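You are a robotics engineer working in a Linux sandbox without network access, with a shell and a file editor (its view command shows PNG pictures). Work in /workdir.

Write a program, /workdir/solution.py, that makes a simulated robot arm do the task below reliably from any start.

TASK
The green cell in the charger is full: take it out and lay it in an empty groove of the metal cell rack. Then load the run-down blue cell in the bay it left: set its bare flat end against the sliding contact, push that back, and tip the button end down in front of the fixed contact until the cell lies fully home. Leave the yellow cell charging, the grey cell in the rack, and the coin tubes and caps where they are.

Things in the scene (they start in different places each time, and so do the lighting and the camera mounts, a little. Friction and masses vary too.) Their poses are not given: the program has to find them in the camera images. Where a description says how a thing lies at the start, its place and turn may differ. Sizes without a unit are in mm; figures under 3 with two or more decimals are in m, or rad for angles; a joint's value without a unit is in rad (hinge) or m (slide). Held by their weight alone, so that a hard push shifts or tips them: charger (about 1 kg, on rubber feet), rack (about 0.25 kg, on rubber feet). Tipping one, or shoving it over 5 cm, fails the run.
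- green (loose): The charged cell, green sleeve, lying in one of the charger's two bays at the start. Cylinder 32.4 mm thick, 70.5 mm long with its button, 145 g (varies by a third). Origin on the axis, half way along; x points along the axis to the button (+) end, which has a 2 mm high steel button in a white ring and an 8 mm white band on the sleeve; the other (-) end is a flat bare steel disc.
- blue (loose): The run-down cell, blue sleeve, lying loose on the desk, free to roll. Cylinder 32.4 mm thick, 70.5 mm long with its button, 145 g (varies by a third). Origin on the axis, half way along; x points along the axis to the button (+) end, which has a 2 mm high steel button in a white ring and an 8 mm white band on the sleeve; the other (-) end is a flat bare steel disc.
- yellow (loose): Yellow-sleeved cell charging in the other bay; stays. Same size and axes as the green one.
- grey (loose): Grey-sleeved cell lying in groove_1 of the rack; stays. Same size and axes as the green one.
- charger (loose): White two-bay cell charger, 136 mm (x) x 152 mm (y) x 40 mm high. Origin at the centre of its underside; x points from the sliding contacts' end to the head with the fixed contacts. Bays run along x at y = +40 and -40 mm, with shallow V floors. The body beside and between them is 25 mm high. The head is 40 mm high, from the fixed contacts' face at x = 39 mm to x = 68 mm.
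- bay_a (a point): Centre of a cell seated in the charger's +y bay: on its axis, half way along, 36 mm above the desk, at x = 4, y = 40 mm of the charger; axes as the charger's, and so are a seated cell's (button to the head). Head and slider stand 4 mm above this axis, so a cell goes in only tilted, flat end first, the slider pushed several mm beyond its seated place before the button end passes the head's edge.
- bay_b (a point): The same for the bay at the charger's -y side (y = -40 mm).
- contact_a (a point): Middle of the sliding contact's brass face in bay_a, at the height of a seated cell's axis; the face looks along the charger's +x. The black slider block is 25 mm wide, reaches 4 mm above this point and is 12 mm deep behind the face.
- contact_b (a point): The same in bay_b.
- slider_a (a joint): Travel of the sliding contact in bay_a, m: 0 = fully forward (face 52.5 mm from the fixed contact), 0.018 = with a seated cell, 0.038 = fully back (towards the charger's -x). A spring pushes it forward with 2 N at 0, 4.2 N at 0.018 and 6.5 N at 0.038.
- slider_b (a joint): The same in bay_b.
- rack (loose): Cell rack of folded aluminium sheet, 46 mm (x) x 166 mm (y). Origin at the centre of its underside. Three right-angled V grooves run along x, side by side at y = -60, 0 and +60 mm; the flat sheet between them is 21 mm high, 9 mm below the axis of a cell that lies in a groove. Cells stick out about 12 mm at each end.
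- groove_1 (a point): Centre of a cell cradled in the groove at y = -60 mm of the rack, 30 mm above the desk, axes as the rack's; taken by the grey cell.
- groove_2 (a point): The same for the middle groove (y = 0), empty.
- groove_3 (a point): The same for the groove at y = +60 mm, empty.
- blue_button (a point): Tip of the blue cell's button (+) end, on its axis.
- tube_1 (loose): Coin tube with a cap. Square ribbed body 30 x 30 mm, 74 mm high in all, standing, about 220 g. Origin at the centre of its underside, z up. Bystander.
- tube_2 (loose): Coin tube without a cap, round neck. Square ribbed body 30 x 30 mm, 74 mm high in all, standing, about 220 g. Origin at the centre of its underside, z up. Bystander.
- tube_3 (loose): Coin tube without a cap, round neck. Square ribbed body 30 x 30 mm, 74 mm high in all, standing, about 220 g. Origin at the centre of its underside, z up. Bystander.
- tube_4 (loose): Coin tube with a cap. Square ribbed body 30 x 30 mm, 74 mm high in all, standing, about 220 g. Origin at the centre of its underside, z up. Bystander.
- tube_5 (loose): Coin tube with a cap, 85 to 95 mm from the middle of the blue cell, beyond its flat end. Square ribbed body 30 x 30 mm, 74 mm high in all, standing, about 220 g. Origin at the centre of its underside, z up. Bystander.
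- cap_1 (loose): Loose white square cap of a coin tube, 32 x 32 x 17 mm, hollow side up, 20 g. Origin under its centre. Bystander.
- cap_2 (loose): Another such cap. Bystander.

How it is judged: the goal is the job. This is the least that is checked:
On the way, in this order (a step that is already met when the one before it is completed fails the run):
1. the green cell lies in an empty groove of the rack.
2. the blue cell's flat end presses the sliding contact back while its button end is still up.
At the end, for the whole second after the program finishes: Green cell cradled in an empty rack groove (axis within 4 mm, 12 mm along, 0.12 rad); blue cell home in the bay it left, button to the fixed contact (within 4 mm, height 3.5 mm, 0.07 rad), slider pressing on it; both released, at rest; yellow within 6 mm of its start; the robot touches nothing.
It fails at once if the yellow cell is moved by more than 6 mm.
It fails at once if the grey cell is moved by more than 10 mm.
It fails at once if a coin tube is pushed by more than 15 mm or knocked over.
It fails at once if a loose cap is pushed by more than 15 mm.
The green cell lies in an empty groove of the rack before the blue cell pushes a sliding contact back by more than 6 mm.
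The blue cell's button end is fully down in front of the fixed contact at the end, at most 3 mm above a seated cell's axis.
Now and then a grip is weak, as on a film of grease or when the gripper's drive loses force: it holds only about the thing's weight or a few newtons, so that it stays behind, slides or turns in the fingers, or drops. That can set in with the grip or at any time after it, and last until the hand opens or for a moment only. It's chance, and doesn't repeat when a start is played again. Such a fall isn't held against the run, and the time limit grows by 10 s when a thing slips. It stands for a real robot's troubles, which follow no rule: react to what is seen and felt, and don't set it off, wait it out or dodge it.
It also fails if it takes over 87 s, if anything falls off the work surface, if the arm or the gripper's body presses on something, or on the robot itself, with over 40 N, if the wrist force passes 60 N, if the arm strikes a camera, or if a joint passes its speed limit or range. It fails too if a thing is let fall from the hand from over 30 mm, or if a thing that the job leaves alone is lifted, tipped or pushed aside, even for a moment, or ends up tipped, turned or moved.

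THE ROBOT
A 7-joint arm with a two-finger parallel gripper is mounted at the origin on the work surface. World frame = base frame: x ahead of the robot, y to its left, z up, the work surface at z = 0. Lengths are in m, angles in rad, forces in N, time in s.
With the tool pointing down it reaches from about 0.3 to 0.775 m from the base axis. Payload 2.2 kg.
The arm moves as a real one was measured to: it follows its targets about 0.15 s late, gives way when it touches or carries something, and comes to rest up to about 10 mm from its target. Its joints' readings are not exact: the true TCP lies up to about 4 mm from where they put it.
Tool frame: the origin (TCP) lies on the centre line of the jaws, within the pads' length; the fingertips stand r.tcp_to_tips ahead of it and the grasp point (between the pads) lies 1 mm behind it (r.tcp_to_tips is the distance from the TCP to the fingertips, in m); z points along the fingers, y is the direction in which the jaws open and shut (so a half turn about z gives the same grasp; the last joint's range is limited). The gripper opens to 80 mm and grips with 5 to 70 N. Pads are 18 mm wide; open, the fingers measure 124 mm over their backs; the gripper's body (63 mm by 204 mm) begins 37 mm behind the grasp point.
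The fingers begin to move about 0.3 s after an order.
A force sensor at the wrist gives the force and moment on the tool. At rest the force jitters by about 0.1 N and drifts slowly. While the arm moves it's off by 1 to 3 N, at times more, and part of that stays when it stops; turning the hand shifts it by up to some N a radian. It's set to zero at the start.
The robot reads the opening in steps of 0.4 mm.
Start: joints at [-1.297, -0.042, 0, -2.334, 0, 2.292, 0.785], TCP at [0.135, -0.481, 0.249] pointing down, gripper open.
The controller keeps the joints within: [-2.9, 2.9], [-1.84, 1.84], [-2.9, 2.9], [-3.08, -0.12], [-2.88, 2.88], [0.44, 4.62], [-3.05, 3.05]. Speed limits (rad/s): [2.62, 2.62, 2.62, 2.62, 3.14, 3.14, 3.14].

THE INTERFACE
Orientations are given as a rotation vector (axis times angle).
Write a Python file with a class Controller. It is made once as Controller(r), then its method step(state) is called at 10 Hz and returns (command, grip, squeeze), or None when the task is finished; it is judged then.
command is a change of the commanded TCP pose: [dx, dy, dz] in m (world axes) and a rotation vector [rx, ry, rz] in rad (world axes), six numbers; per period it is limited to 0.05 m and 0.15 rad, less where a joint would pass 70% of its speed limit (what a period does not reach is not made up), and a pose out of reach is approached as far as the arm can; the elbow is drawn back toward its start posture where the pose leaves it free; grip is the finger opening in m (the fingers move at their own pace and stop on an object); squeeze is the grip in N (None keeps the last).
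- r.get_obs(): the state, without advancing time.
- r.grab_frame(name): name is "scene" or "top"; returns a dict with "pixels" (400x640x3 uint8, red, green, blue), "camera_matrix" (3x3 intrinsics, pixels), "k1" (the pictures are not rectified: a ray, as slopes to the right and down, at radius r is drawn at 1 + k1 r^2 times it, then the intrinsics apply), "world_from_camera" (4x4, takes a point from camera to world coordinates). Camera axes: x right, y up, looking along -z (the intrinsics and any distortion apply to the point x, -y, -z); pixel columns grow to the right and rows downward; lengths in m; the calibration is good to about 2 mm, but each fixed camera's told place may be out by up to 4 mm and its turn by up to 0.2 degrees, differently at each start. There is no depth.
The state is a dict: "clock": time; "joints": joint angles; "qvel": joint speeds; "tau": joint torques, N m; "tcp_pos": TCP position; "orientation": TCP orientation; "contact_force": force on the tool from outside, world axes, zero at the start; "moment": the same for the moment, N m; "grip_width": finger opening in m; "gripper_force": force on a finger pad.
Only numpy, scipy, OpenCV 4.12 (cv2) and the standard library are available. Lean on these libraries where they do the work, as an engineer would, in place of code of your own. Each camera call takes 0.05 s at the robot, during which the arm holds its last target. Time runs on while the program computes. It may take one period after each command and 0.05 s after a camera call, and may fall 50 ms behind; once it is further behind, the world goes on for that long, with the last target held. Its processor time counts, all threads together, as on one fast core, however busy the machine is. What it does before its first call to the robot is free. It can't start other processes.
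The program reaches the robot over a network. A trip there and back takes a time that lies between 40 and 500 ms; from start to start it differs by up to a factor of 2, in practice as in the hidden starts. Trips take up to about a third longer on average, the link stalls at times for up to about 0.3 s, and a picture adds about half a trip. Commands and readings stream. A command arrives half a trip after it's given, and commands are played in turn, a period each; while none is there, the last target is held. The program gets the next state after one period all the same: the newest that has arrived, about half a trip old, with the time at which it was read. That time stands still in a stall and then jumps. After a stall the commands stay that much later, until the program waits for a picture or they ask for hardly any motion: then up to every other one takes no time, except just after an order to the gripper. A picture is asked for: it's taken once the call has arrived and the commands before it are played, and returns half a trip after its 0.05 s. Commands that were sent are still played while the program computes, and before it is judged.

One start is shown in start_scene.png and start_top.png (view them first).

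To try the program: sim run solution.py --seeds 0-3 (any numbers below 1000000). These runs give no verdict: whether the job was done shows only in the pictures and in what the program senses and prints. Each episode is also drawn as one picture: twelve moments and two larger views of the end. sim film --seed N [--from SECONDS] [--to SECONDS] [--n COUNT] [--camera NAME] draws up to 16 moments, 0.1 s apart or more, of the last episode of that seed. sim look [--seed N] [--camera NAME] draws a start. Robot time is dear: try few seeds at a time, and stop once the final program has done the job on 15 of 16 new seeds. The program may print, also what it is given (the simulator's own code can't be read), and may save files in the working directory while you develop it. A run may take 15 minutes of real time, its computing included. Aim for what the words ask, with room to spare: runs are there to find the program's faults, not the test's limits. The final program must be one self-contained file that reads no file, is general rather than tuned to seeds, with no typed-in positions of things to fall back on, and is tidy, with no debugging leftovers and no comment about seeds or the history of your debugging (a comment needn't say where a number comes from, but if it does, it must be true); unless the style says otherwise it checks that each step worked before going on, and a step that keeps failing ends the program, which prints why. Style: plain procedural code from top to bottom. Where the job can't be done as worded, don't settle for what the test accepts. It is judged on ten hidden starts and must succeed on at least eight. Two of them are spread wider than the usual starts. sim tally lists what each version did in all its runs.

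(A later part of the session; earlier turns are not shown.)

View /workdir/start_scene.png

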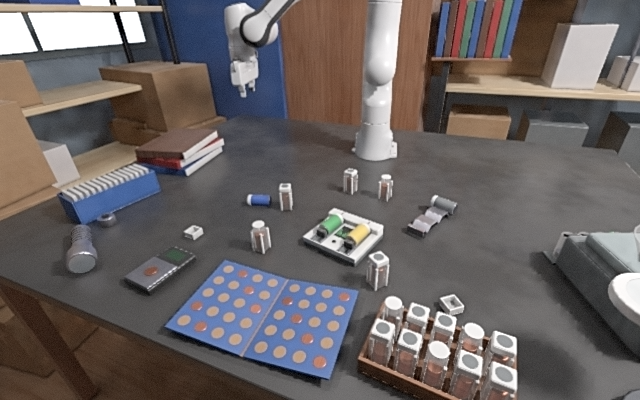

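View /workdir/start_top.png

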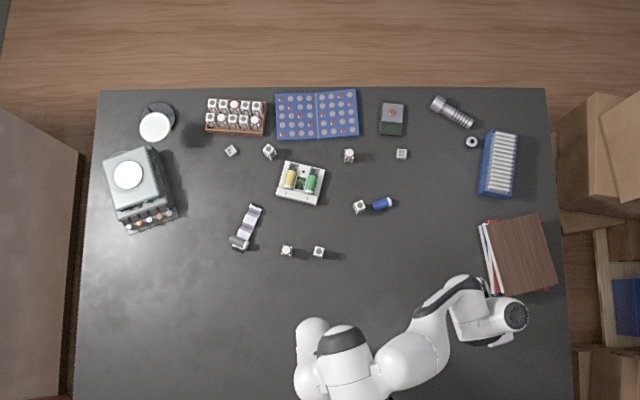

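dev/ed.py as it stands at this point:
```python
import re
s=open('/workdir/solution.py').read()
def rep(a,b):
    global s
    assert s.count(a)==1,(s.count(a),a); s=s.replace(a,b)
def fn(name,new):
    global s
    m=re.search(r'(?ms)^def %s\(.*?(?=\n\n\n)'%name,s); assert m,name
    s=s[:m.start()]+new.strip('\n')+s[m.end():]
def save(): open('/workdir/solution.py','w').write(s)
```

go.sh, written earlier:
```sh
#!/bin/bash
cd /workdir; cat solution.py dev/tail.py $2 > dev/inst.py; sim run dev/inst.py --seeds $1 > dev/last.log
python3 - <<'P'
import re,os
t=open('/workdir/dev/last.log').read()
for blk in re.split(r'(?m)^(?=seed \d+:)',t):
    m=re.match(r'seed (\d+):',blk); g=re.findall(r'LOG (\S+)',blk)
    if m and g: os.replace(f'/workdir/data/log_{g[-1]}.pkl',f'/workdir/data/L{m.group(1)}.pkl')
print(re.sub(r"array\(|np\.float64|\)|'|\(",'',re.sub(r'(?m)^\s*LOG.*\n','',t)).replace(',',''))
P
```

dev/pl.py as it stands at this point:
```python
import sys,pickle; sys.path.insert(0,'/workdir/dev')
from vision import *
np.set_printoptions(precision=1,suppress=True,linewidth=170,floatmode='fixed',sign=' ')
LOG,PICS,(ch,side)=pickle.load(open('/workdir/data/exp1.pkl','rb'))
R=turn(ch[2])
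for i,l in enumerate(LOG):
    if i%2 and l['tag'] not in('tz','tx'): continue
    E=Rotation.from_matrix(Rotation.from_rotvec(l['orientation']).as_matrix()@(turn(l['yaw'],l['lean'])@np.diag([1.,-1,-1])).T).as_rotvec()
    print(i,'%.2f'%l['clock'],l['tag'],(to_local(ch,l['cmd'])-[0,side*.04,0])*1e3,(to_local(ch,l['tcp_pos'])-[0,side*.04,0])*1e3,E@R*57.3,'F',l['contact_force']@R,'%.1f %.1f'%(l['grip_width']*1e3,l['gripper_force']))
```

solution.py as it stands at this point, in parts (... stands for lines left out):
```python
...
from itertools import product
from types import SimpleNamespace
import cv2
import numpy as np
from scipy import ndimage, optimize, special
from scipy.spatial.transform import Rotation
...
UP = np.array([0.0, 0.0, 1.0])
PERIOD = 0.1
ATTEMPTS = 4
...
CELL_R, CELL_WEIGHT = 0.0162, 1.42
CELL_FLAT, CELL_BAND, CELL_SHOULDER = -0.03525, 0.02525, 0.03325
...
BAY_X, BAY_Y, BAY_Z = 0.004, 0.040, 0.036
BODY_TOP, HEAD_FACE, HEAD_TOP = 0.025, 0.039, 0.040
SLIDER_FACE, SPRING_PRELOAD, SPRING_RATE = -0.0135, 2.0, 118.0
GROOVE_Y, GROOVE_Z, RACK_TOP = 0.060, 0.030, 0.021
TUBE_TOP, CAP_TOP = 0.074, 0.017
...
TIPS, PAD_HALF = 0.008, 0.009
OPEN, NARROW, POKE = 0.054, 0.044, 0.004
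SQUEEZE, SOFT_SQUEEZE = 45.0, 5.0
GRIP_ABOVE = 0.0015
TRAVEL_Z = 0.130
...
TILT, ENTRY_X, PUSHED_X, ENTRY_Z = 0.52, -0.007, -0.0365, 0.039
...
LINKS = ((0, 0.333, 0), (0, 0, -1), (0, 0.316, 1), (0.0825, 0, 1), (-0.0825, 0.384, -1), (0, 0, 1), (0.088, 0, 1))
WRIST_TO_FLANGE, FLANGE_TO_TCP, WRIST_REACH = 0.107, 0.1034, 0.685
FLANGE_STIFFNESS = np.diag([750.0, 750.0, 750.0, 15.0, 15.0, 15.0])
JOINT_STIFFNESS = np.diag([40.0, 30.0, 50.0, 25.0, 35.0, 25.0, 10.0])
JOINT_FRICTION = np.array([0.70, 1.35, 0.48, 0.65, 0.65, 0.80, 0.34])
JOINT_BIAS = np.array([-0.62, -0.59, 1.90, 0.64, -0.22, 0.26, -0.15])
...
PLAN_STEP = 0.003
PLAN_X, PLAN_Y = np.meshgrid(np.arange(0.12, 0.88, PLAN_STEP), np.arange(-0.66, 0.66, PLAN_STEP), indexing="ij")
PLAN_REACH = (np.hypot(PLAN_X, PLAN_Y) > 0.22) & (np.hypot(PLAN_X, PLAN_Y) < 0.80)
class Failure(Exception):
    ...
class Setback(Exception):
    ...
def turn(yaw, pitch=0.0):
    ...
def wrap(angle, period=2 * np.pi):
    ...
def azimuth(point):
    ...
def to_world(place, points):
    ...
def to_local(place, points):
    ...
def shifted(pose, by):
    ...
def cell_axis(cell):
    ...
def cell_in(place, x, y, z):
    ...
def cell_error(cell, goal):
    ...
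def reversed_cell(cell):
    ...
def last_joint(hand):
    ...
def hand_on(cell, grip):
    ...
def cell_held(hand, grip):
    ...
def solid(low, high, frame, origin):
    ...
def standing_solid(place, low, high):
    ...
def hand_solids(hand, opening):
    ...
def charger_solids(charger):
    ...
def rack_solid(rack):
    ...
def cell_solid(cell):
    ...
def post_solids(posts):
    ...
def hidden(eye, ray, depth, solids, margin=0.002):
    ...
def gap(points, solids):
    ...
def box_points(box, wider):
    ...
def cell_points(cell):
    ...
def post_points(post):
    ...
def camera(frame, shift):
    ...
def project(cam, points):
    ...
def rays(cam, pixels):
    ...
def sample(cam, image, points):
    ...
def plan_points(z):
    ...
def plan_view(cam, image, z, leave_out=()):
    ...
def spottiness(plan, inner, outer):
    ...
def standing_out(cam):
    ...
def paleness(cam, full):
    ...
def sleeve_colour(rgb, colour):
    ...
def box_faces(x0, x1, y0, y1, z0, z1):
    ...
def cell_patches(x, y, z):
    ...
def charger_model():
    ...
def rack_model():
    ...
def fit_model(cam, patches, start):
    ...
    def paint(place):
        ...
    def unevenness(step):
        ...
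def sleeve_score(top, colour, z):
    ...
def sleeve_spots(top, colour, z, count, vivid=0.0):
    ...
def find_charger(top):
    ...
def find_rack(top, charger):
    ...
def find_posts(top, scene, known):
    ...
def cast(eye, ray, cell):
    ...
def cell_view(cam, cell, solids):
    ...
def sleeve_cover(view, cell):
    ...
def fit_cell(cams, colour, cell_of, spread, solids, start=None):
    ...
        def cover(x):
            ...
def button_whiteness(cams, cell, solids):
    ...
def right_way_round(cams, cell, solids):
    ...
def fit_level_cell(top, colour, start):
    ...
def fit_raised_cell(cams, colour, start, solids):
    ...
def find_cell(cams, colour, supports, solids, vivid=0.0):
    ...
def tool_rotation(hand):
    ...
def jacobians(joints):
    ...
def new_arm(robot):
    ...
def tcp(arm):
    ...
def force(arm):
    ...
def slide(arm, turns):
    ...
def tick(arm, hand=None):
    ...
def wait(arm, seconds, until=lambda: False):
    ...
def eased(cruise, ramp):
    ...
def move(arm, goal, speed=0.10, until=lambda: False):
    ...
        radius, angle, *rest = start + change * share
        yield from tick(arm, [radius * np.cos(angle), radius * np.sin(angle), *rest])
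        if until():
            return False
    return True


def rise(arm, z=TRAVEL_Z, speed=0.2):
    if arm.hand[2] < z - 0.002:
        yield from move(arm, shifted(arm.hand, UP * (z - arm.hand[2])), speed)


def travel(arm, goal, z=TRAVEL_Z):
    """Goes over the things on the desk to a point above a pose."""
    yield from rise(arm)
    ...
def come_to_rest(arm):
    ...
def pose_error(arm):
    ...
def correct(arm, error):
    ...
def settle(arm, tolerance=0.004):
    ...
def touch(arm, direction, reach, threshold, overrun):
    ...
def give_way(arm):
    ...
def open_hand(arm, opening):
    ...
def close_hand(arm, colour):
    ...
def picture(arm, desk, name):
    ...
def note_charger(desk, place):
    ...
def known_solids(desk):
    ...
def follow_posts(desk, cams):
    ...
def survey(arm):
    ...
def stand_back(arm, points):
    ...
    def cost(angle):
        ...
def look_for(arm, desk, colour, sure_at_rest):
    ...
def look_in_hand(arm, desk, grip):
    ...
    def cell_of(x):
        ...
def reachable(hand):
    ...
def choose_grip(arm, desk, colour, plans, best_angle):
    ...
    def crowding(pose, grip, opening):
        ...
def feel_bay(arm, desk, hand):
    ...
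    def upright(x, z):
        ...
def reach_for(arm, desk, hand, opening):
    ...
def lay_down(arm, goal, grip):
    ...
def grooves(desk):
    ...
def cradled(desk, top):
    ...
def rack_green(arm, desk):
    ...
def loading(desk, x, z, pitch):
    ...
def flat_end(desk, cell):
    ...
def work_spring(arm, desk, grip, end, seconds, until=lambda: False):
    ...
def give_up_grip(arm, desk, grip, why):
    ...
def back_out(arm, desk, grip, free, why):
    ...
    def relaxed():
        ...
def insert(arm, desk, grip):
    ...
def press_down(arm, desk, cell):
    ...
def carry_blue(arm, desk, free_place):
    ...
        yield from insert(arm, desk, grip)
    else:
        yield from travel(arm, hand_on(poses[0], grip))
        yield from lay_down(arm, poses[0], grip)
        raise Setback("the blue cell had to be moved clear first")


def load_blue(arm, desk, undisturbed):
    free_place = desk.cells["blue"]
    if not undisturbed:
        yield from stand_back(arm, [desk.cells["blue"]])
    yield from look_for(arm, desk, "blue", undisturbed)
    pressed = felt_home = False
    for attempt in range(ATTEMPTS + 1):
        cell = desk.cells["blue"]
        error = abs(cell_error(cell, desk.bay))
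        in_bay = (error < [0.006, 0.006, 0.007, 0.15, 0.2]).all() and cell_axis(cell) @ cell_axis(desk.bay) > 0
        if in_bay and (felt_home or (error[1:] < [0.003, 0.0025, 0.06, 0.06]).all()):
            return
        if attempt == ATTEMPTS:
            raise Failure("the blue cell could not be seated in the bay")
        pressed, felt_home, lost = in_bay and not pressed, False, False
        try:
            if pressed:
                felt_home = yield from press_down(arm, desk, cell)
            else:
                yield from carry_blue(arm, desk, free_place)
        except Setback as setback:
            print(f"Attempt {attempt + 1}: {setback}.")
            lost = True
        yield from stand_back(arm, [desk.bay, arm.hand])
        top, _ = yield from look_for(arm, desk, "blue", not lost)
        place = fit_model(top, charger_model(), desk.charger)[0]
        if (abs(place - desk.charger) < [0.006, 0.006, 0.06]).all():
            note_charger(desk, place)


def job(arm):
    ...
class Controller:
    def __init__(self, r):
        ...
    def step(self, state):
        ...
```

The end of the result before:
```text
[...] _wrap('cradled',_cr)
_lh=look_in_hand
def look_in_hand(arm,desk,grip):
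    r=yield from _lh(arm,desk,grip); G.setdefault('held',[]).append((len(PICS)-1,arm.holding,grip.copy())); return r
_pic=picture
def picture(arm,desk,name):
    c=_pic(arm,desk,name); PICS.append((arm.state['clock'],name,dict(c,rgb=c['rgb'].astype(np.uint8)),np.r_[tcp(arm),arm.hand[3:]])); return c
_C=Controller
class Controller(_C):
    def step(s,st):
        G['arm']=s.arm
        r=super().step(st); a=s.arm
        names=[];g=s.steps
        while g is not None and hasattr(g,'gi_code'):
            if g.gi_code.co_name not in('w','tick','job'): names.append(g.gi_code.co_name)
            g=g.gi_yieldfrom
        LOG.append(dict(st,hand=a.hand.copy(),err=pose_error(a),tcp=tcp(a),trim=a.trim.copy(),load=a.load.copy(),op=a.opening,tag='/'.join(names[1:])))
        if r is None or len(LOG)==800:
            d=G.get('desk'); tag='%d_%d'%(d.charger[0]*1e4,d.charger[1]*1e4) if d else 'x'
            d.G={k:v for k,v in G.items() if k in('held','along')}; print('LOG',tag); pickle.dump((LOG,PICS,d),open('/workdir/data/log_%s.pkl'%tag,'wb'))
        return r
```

```bash
cd /workdir && cat dev/zb.py; ls data | head -40; cat > dev/refit.py <<'E'
import pickle,sys,numpy as np,cv2
sys.path.insert(0,'/workdir'); import solution as S
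np.set_printoptions(precision=1,suppress=True)
ims=[]
for s in (0,1,2,3,6,7,10,12,15):
    LOG,PICS,d=pickle.load(open(f'data/L{s}.pkl','rb'))
    tops=[dict(p[2],rgb=p[2]['rgb'].astype(np.float32)) for p in PICS if p[1]=='top']
    t0=tops[0]; t0['at']=tops[-1]['at']
    p0=S.find_charger(t0)[0]
    a,u=S.fit_model(tops[-1],S.charger_model(),p0)
    b,v=S.fit_model(tops[-1],S.charger_model(),a)
    print(s,(a-p0)*[1e3,1e3,57.3],'%.3f'%u,(b-p0)*[1e3,1e3,57.3],'%.3f'%v, '%.3f'%S.fit_model(t0,S.charger_model(),p0)[1])
    c=S.project(t0,np.r_[p0[:2],0.03]).astype(int)
    ims.append(cv2.resize(np.hstack([t['rgb'][c[1]-50:c[1]+50,c[0]-50:c[0]+50] for t in (t0,tops[-1])]),None,fx=2,fy=2))
cv2.imwrite('pics/Z.png',np.vstack([np.hstack(ims[i:i+3]) for i in (0,3,6)])[...,::-1])
E
python3 dev/refit.py
```

View /workdir/pics/Z.png

```text
import sys,pickle,time; sys.path.insert(0,'/workdir')
from solution import *
np.set_printoptions(precision=1,suppress=True,linewidth=220);U=np.array([1e3,1e3,1e3,57.3,57.3])
for s in (0,1,2,3,6,7,10,12,15):
    LOG,PICS,d=pickle.load(open(f'/workdir/data/L{s}.pkl','rb'))
    get=lambda P:[dict(p[2],rgb=p[2]['rgb'].astype(np.float32)) for p in P]
    g=fit_raised_cell(get(PICS[:2]),'green',d.bay,d.cover)[0]; b=find_cell(get(PICS[-2:]),'blue',d.supports,d.cover); y=fit_raised_cell(get(PICS[-2:]),'yellow',d.cells['yellow'],d.cover)[0]
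    print(s,'green',cell_error(g,d.bay)*U,'blue',cell_error(b,d.bay)*U,'yellow',cell_error(y,d.cells['yellow'])*U)
C.pkl
D.pkl
D0.pkl
D12.pkl
D15.pkl
D3.pkl
L0.pkl
L0_drop.pkl
L1.pkl
L10.pkl
L12.pkl
L15.pkl
L2.pkl
L3.pkl
L6.pkl
L7.pkl
exp1.pkl
exp2.pkl
s0.pkl
s1.pkl
s10.pkl
s11.pkl
s12.pkl
s13.pkl
s14.pkl
s15.pkl
s2.pkl
s3.pkl
s4.pkl
s5.pkl
s6.pkl
s7.pkl
s8.pkl
s9.pkl
0 [ 0.3  0.1 -0.1] 0.200 [ 0.9  0.1 -0.5] 0.199 0.205
1 [0.2 0.  0. ] 0.220 [ 0.1 -0.1  0.1] 0.221 0.224
2 [ 0.1  0.2 -0. ] 0.230 [ 0.   0.4 -0.1] 0.231 0.214
3 [ 0.4  0.5 -1.3] 0.570 [ 0.2  0.3 -1.5] 0.565 0.250
6 [0.6 0.  0. ] 0.194 [ 0.5 -0.2  0.2] 0.193 0.192
7 [ 0.3 -0.2 -0.2] 0.217 [-0.2 -0.1 -0.2] 0.216 0.215
10 [-0.2  0.   0. ] 0.229 [ 0.1 -0.2  0.1] 0.228 0.231
12 [-0.3  0.  -0.2] 0.251 [-0.3 -0.1 -0.1] 0.250 0.252
15 [-0.1  0.8  0.2] 0.231 [-0.7 -0.1  0.2] 0.231 0.219
[ WARN:0@3.270] global loadsave.cpp:1063 imwrite_ Unsupported depth image for selected encoder is fallbacked to CV_8U.
```

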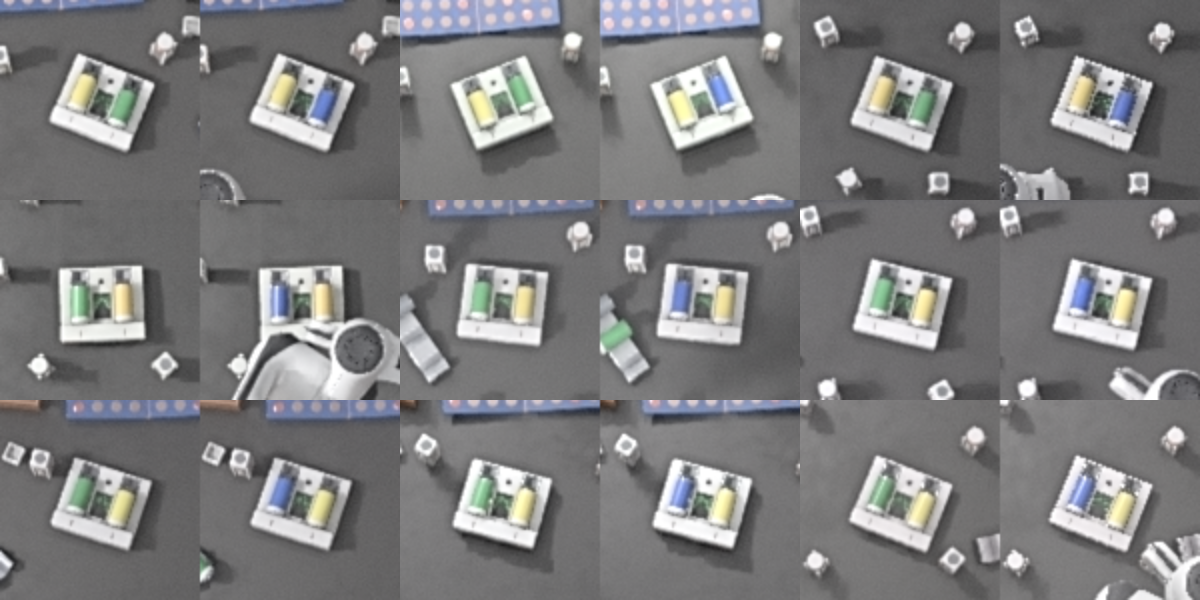

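```bash
cd /workdir && cat > dev/lk.py <<'E'
import pickle,sys,numpy as np,cv2
sys.path.insert(0,'/workdir'); import solution as S
np.set_printoptions(precision=3,suppress=True)
ims=[]
for s in (3,15,2,10):
    LOG,PICS,d=pickle.load(open(f'data/L{s}.pkl','rb'))
    p=[p for p in PICS if p[1]=='top'][-1]
    print(s,p[2]['at'],'hand',p[3],LOG[-1]['tcp'],LOG[-1]['hand'],'bay',d.bay)
    ims.append(p[2]['rgb'])
cv2.imwrite('pics/Z.png',np.vstack([np.hstack(ims[:2]),np.hstack(ims[2:])])[...,::-1])
E
python3 dev/lk.py
```

View /workdir/pics/Z.png

```text
3 [0.215 0.001 1.672] hand [ 0.383 -0.037  0.144 -0.482  0.   ] [ 0.383 -0.037  0.144] [ 0.344 -0.106  0.17  -0.482  0.   ] bay [0.461 0.112 0.036 3.167 0.   ]
15 [0.199 0.003 1.671] hand [ 0.323 -0.172  0.169 -0.862  0.   ] [ 0.323 -0.172  0.169] [ 0.316 -0.173  0.17  -0.862  0.   ] bay [0.513 0.003 0.036 2.774 0.   ]
2 [0.199 0.017 1.67 ] hand [0.336 0.139 0.17  0.169 0.   ] [0.336 0.139 0.17 ] [0.332 0.14  0.17  0.169 0.   ] bay [ 0.524 -0.049  0.036 -3.471  0.   ]
10 [ 0.228 -0.008  1.677] hand [ 0.33   0.175  0.167 -0.018  0.   ] [0.33  0.175 0.167] [ 0.316  0.173  0.17  -0.018  0.   ] bay [0.61  0.139 0.036 2.851 0.   ]
```

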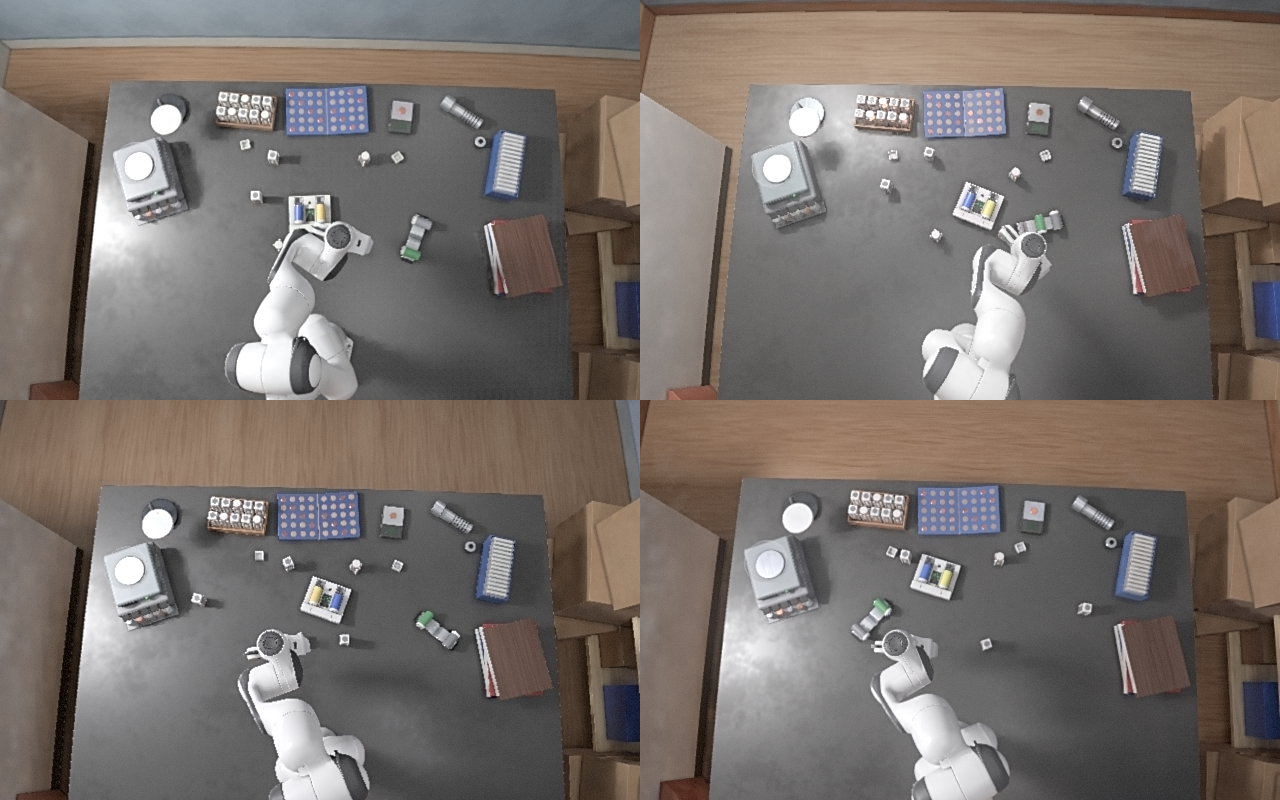

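```bash
cd /workdir && cp solution.py dev/solution_v9.py && cat > /tmp/e.py <<'E'
import sys; sys.path.insert(0,'/workdir/dev')
from ed import *
rep('''def load_blue(arm, desk, undisturbed):
    free_place = desk.cells["blue"]
    if not undisturbed:
        yield from stand_back(arm, [desk.cells["blue"]])
    yield from look_for(arm, desk, "blue", undisturbed)
    pressed = felt_home = False
    for attempt in range(ATTEMPTS + 1):
        cell = desk.cells["blue"]
        error = abs(cell_error(cell, desk.bay))
''','''def seating_error(desk, cams):
    """How far the blue cell is from its seat, with its height taken against the yellow cell's."""
    error = cell_error(desk.cells["blue"], desk.bay)
    yellow, match = fit_raised_cell(cams, "yellow", desk.cells["yellow"], desk.cover)
    if match > 0.8:
        error[2] -= yellow[2] - BAY_Z
    return abs(error)


def load_blue(arm, desk, undisturbed):
    free_place = desk.cells["blue"]
    if not undisturbed:
        yield from stand_back(arm, [desk.cells["blue"]])
    cams = yield from look_for(arm, desk, "blue", undisturbed)
    pressed = felt_home = False
    for attempt in range(ATTEMPTS + 1):
        cell, error = desk.cells["blue"], seating_error(desk, cams)
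''')
rep('''        yield from stand_back(arm, [desk.bay, arm.hand])
        top, _ = yield from look_for(arm, desk, "blue", not lost)
        place = fit_model(top, charger_model(), desk.charger)[0]
        if (abs(place - desk.charger) < [0.006, 0.006, 0.06]).all():
''','''        yield from stand_back(arm, [desk.bay, desk.cells["yellow"], arm.hand])
        cams = yield from look_for(arm, desk, "blue", not lost)
        place, unevenness = fit_model(cams[0], charger_model(), desk.charger)
        if unevenness < 0.35 and (abs(place - desk.charger) < [0.006, 0.006, 0.06]).all():
''')
rep('''def rise(arm, z=TRAVEL_Z, speed=0.2):
    if arm.hand[2] < z - 0.002:
        yield from move(arm, shifted(arm.hand, UP * (z - arm.hand[2])), speed)''','''def rise(arm, speed=0.2):
    if arm.hand[2] < TRAVEL_Z - 0.002:
        yield from move(arm, shifted(arm.hand, UP * (TRAVEL_Z - arm.hand[2])), speed)''')
save()
E
python3 /tmp/e.py; tail -12 solution.py; awk 'length>120' solution.py; python3 - <<'E'
import ast,re
src=open('/workdir/solution.py').read()
t=ast.parse(src)
names=set()
for n in t.body:
    if isinstance(n,(ast.FunctionDef,ast.ClassDef)): names.add(n.name)
    if isinstance(n,ast.Assign):
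        for x in ast.walk(n.targets[0]):
            if isinstance(x,ast.Name): names.add(x.id)
for n in names:
    if len(re.findall(r'\b'+n+r'\b',src))<2: print('unused',n)
for f in ast.walk(t):
    if isinstance(f,ast.FunctionDef):
        used={x.id for x in ast.walk(f) if isinstance(x,ast.Name) and isinstance(x.ctx,ast.Load)}
        for x in ast.walk(f):
            if isinstance(x,ast.Name) and isinstance(x.ctx,ast.Store) and x.id not in used and x.id!='_': print(f.name,x.id)
        for a in f.args.args:
            if a.arg not in used: print(f.name,'arg',a.arg)
E
cat >> dev/tail.py <<'E'
_wrap('seating_error',lambda r,a:r*U5)
E
dev/go.sh 100-103
```

```text
class Controller:
    def __init__(self, r):
        self.arm = new_arm(r)
        self.steps = job(self.arm)

    def step(self, state):
        self.arm.state = state
        try:
            return next(self.steps, None)
        except Failure as failure:
            print(f"Stopped: {failure}.")
            return None
unused Controller
seed 100: ran 51.48 s 0.93 s of it while the program computed
  peaks forces smoothed over 0.04 s; joint_speed as a share of its limit: {wrist_N: 12.54 joint_speed: 0.37}
  printed:
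      0.0 survey lag 0.56 chg [591.9 -36.1 158.8] rack [446.2 333.2  97.3] blue [ 477.5 -327.2   16.2  174.2   -0. ] tubes 7 13
      0.0 choose_grip [0.  1.5 0.  1. ] 0.054
     12.8 feel_bay offset [-2.1 -4.2  2.1]
     15.7   inhand green [-9.  -1.8  8.  -0.9] 0.94
     24.4 look_for green [ 0.3 -0.1  3.5  5.3  2.8]
     24.4 cradled True [-0.6  0.1  0.  -1.   0. ] 0.98
    The green cell lies in the rack.
     24.4 look_for blue [ -2.3 353.6 -19.8  14.6  -0. ]
     24.4 seating_error [  2.3 353.6  22.   14.6   0. ]
     24.4 choose_grip [ 0.   1.5 10.   1. ] 0.054
     35.8   inhand blue [-3.1 -1.3  3.4 -0.5] 0.98
     42.4   ws along -2.1 e [ 0.5 -0.8  2. ]
     49.1 look_for blue [-0.7 -1.1  1.6  0.5 -1. ]
     49.1 charger moved [ 0. -0. -0.] blue [-0.7 -1.1  1.6  0.5 -1. ]
     49.1 seating_error [0.7 1.1 0.7 0.5 1. ]
    The blue cell is home.
seed 101: ran 57.38 s 1.71 s of it while the program computed
  peaks forces smoothed over 0.04 s; joint_speed as a share of its limit: {wrist_N: 13.41 joint_speed: 0.71}
  printed:
      0.0 survey lag 0.51 chg [658.7  32.5 183.8] rack [ 454.5 -195.    54. ] blue [459.4 296.4  16.2  78.7   0. ] tubes 7 13
      0.0 choose_grip [13.5  1.5 20.   1. ] 0.054
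     16.2 feel_bay offset [2.6 9.7 2.2]
     18.7   inhand green [ 1.9  0.4 -8.4 -7.2] 0.97
     28.2 look_for green [-9.   0.1  0.  -3.3 -0.1]
     28.2 cradled True [-8.9 -0.1  0.  -0.5  0. ] 0.99
    The green cell lies in the rack.
     28.2 look_for blue [ 177.7 -236.2  -19.8   74.9    0. ]
     28.2 seating_error [177.7 236.2  19.6  74.9   0. ]
     28.2 choose_grip [ 0.   1.5 20.   0. ] 0.054
     42.5   inhand blue [-1.4 -1.9 -3.   4.1] 0.98
     48.9   ws along -11.9 e [-3.6 -1.6  0.9]
     55.2 look_for blue [-1.5 -0.1  1.1  0.8 -0.1]
     55.2 charger moved [ 1.3  0.2 -0.4] blue [ 0.1  0.   1.1  1.2 -0.1]
     55.2 seating_error [0.1 0.  1.3 1.2 0.1]
    The blue cell is home.
seed 102: ran 49.28 s 1.05 s of it while the program computed
  peaks forces smoothed over 0.04 s; joint_speed as a share of its limit: {wrist_N: 15.98 joint_speed: 0.4}
  printed:
      0.0 survey lag 0.54 chg [475.4 -41.4 170.5] rack [490.3 294.8  32.4] blue [ 472.3 -368.1   16.2  182.    -0. ] tubes 7 12
      0.0 choose_grip [0.  1.5 0.  1. ] 0.054
     13.5 feel_bay offset [1.9 3.8 1.2]
     16.1   inhand green [-2.3 -1.5  2.  -0.9] 0.98
     16.1   inhand green [ 12.   -6.7 -46.4   0. ] 0.98
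     24.1 look_for green [-3.3 -1.4  2.2 -3.6 -0.8]
     24.1 cradled True [-3.  -1.4  0.  -1.7  0. ] 0.99
    The green cell lies in the rack.
     24.1 look_for blue [-54.3 363.2 -19.8  11.5  -0. ]
     24.1 seating_error [ 54.3 363.2  21.   11.5   0. ]
     24.1 choose_grip [ 0.   1.5 10.   1. ] 0.054
     34.9   inhand blue [-0.5 -1.5  1.  -1. ] 0.98
     34.9   inhand blue [ 10.9  -6.6 -51.1   0.3] 0.98
     40.9   ws along -1.7 e [ 0.  -1.5  1.7]
     47.0 look_for blue [-1.6 -1.   1.6 -0.3 -1.4]
     47.0 charger moved [ 0.7 -0.  -0.1] blue [-0.9 -0.9  1.6 -0.3 -1.4]
     47.0 seating_error [0.9 0.9 0.4 0.3 1.4]
    The blue cell is home.
seed 103: ran 51.83 s 1.31 s of it while the program computed
  peaks forces smoothed over 0.04 s; joint_speed as a share of its limit: {wrist_N: 12.69 joint_speed: 0.45}
  printed:
      0.0 survey lag 0.48 chg [ 605.6   85.9 -164. ] rack [393.6 350.3 150.8] blue [ 575.5 -194.7   16.2   44.3    0. ] tubes 7 12
      0.0 choose_grip [0.  1.5 0.  1. ] 0.054
     12.5 feel_bay offset [2.9 5.8 1.9]
     15.3   inhand green [ 3.7  2.6 -5.6  0.7] 0.97
     23.4 look_for green [-3.2  3.  -0.4  0.3 -3. ]
     23.4 cradled True [-1.5  2.4  0.   0.8  0. ] 0.98
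    The green cell lies in the rack.
     23.4 look_for blue [102.6 221.3 -19.8  28.3   0. ]
     23.4 seating_error [102.6 221.3  18.6  28.3   0. ]
     23.4 choose_grip [ 0.   1.5 10.   0. ] 0.054
     37.2   inhand blue [ 4.   1.8 -2.5 -0.8] 0.95
     43.3   ws along -2.7 e [-0.3 -0.7  1.9]
     49.6 look_for blue [ 0.1  0.9 -0.5 -1.7 -1.6]
     49.6 charger moved [ 0.  -0.   0.2] blue [ 0.2  0.9 -0.5 -1.8 -1.6]
     49.6 seating_error [0.2 0.9 0.7 1.8 1.6]
    The blue cell is home.
seed 100 drawn picture: /workdir/pics/film_47_100.png
seed 101 drawn picture: /workdir/pics/film_47_101.png
seed 102 drawn picture: /workdir/pics/film_47_102.png
seed 103 drawn picture: /workdir/pics/film_47_103.png
4 run
```

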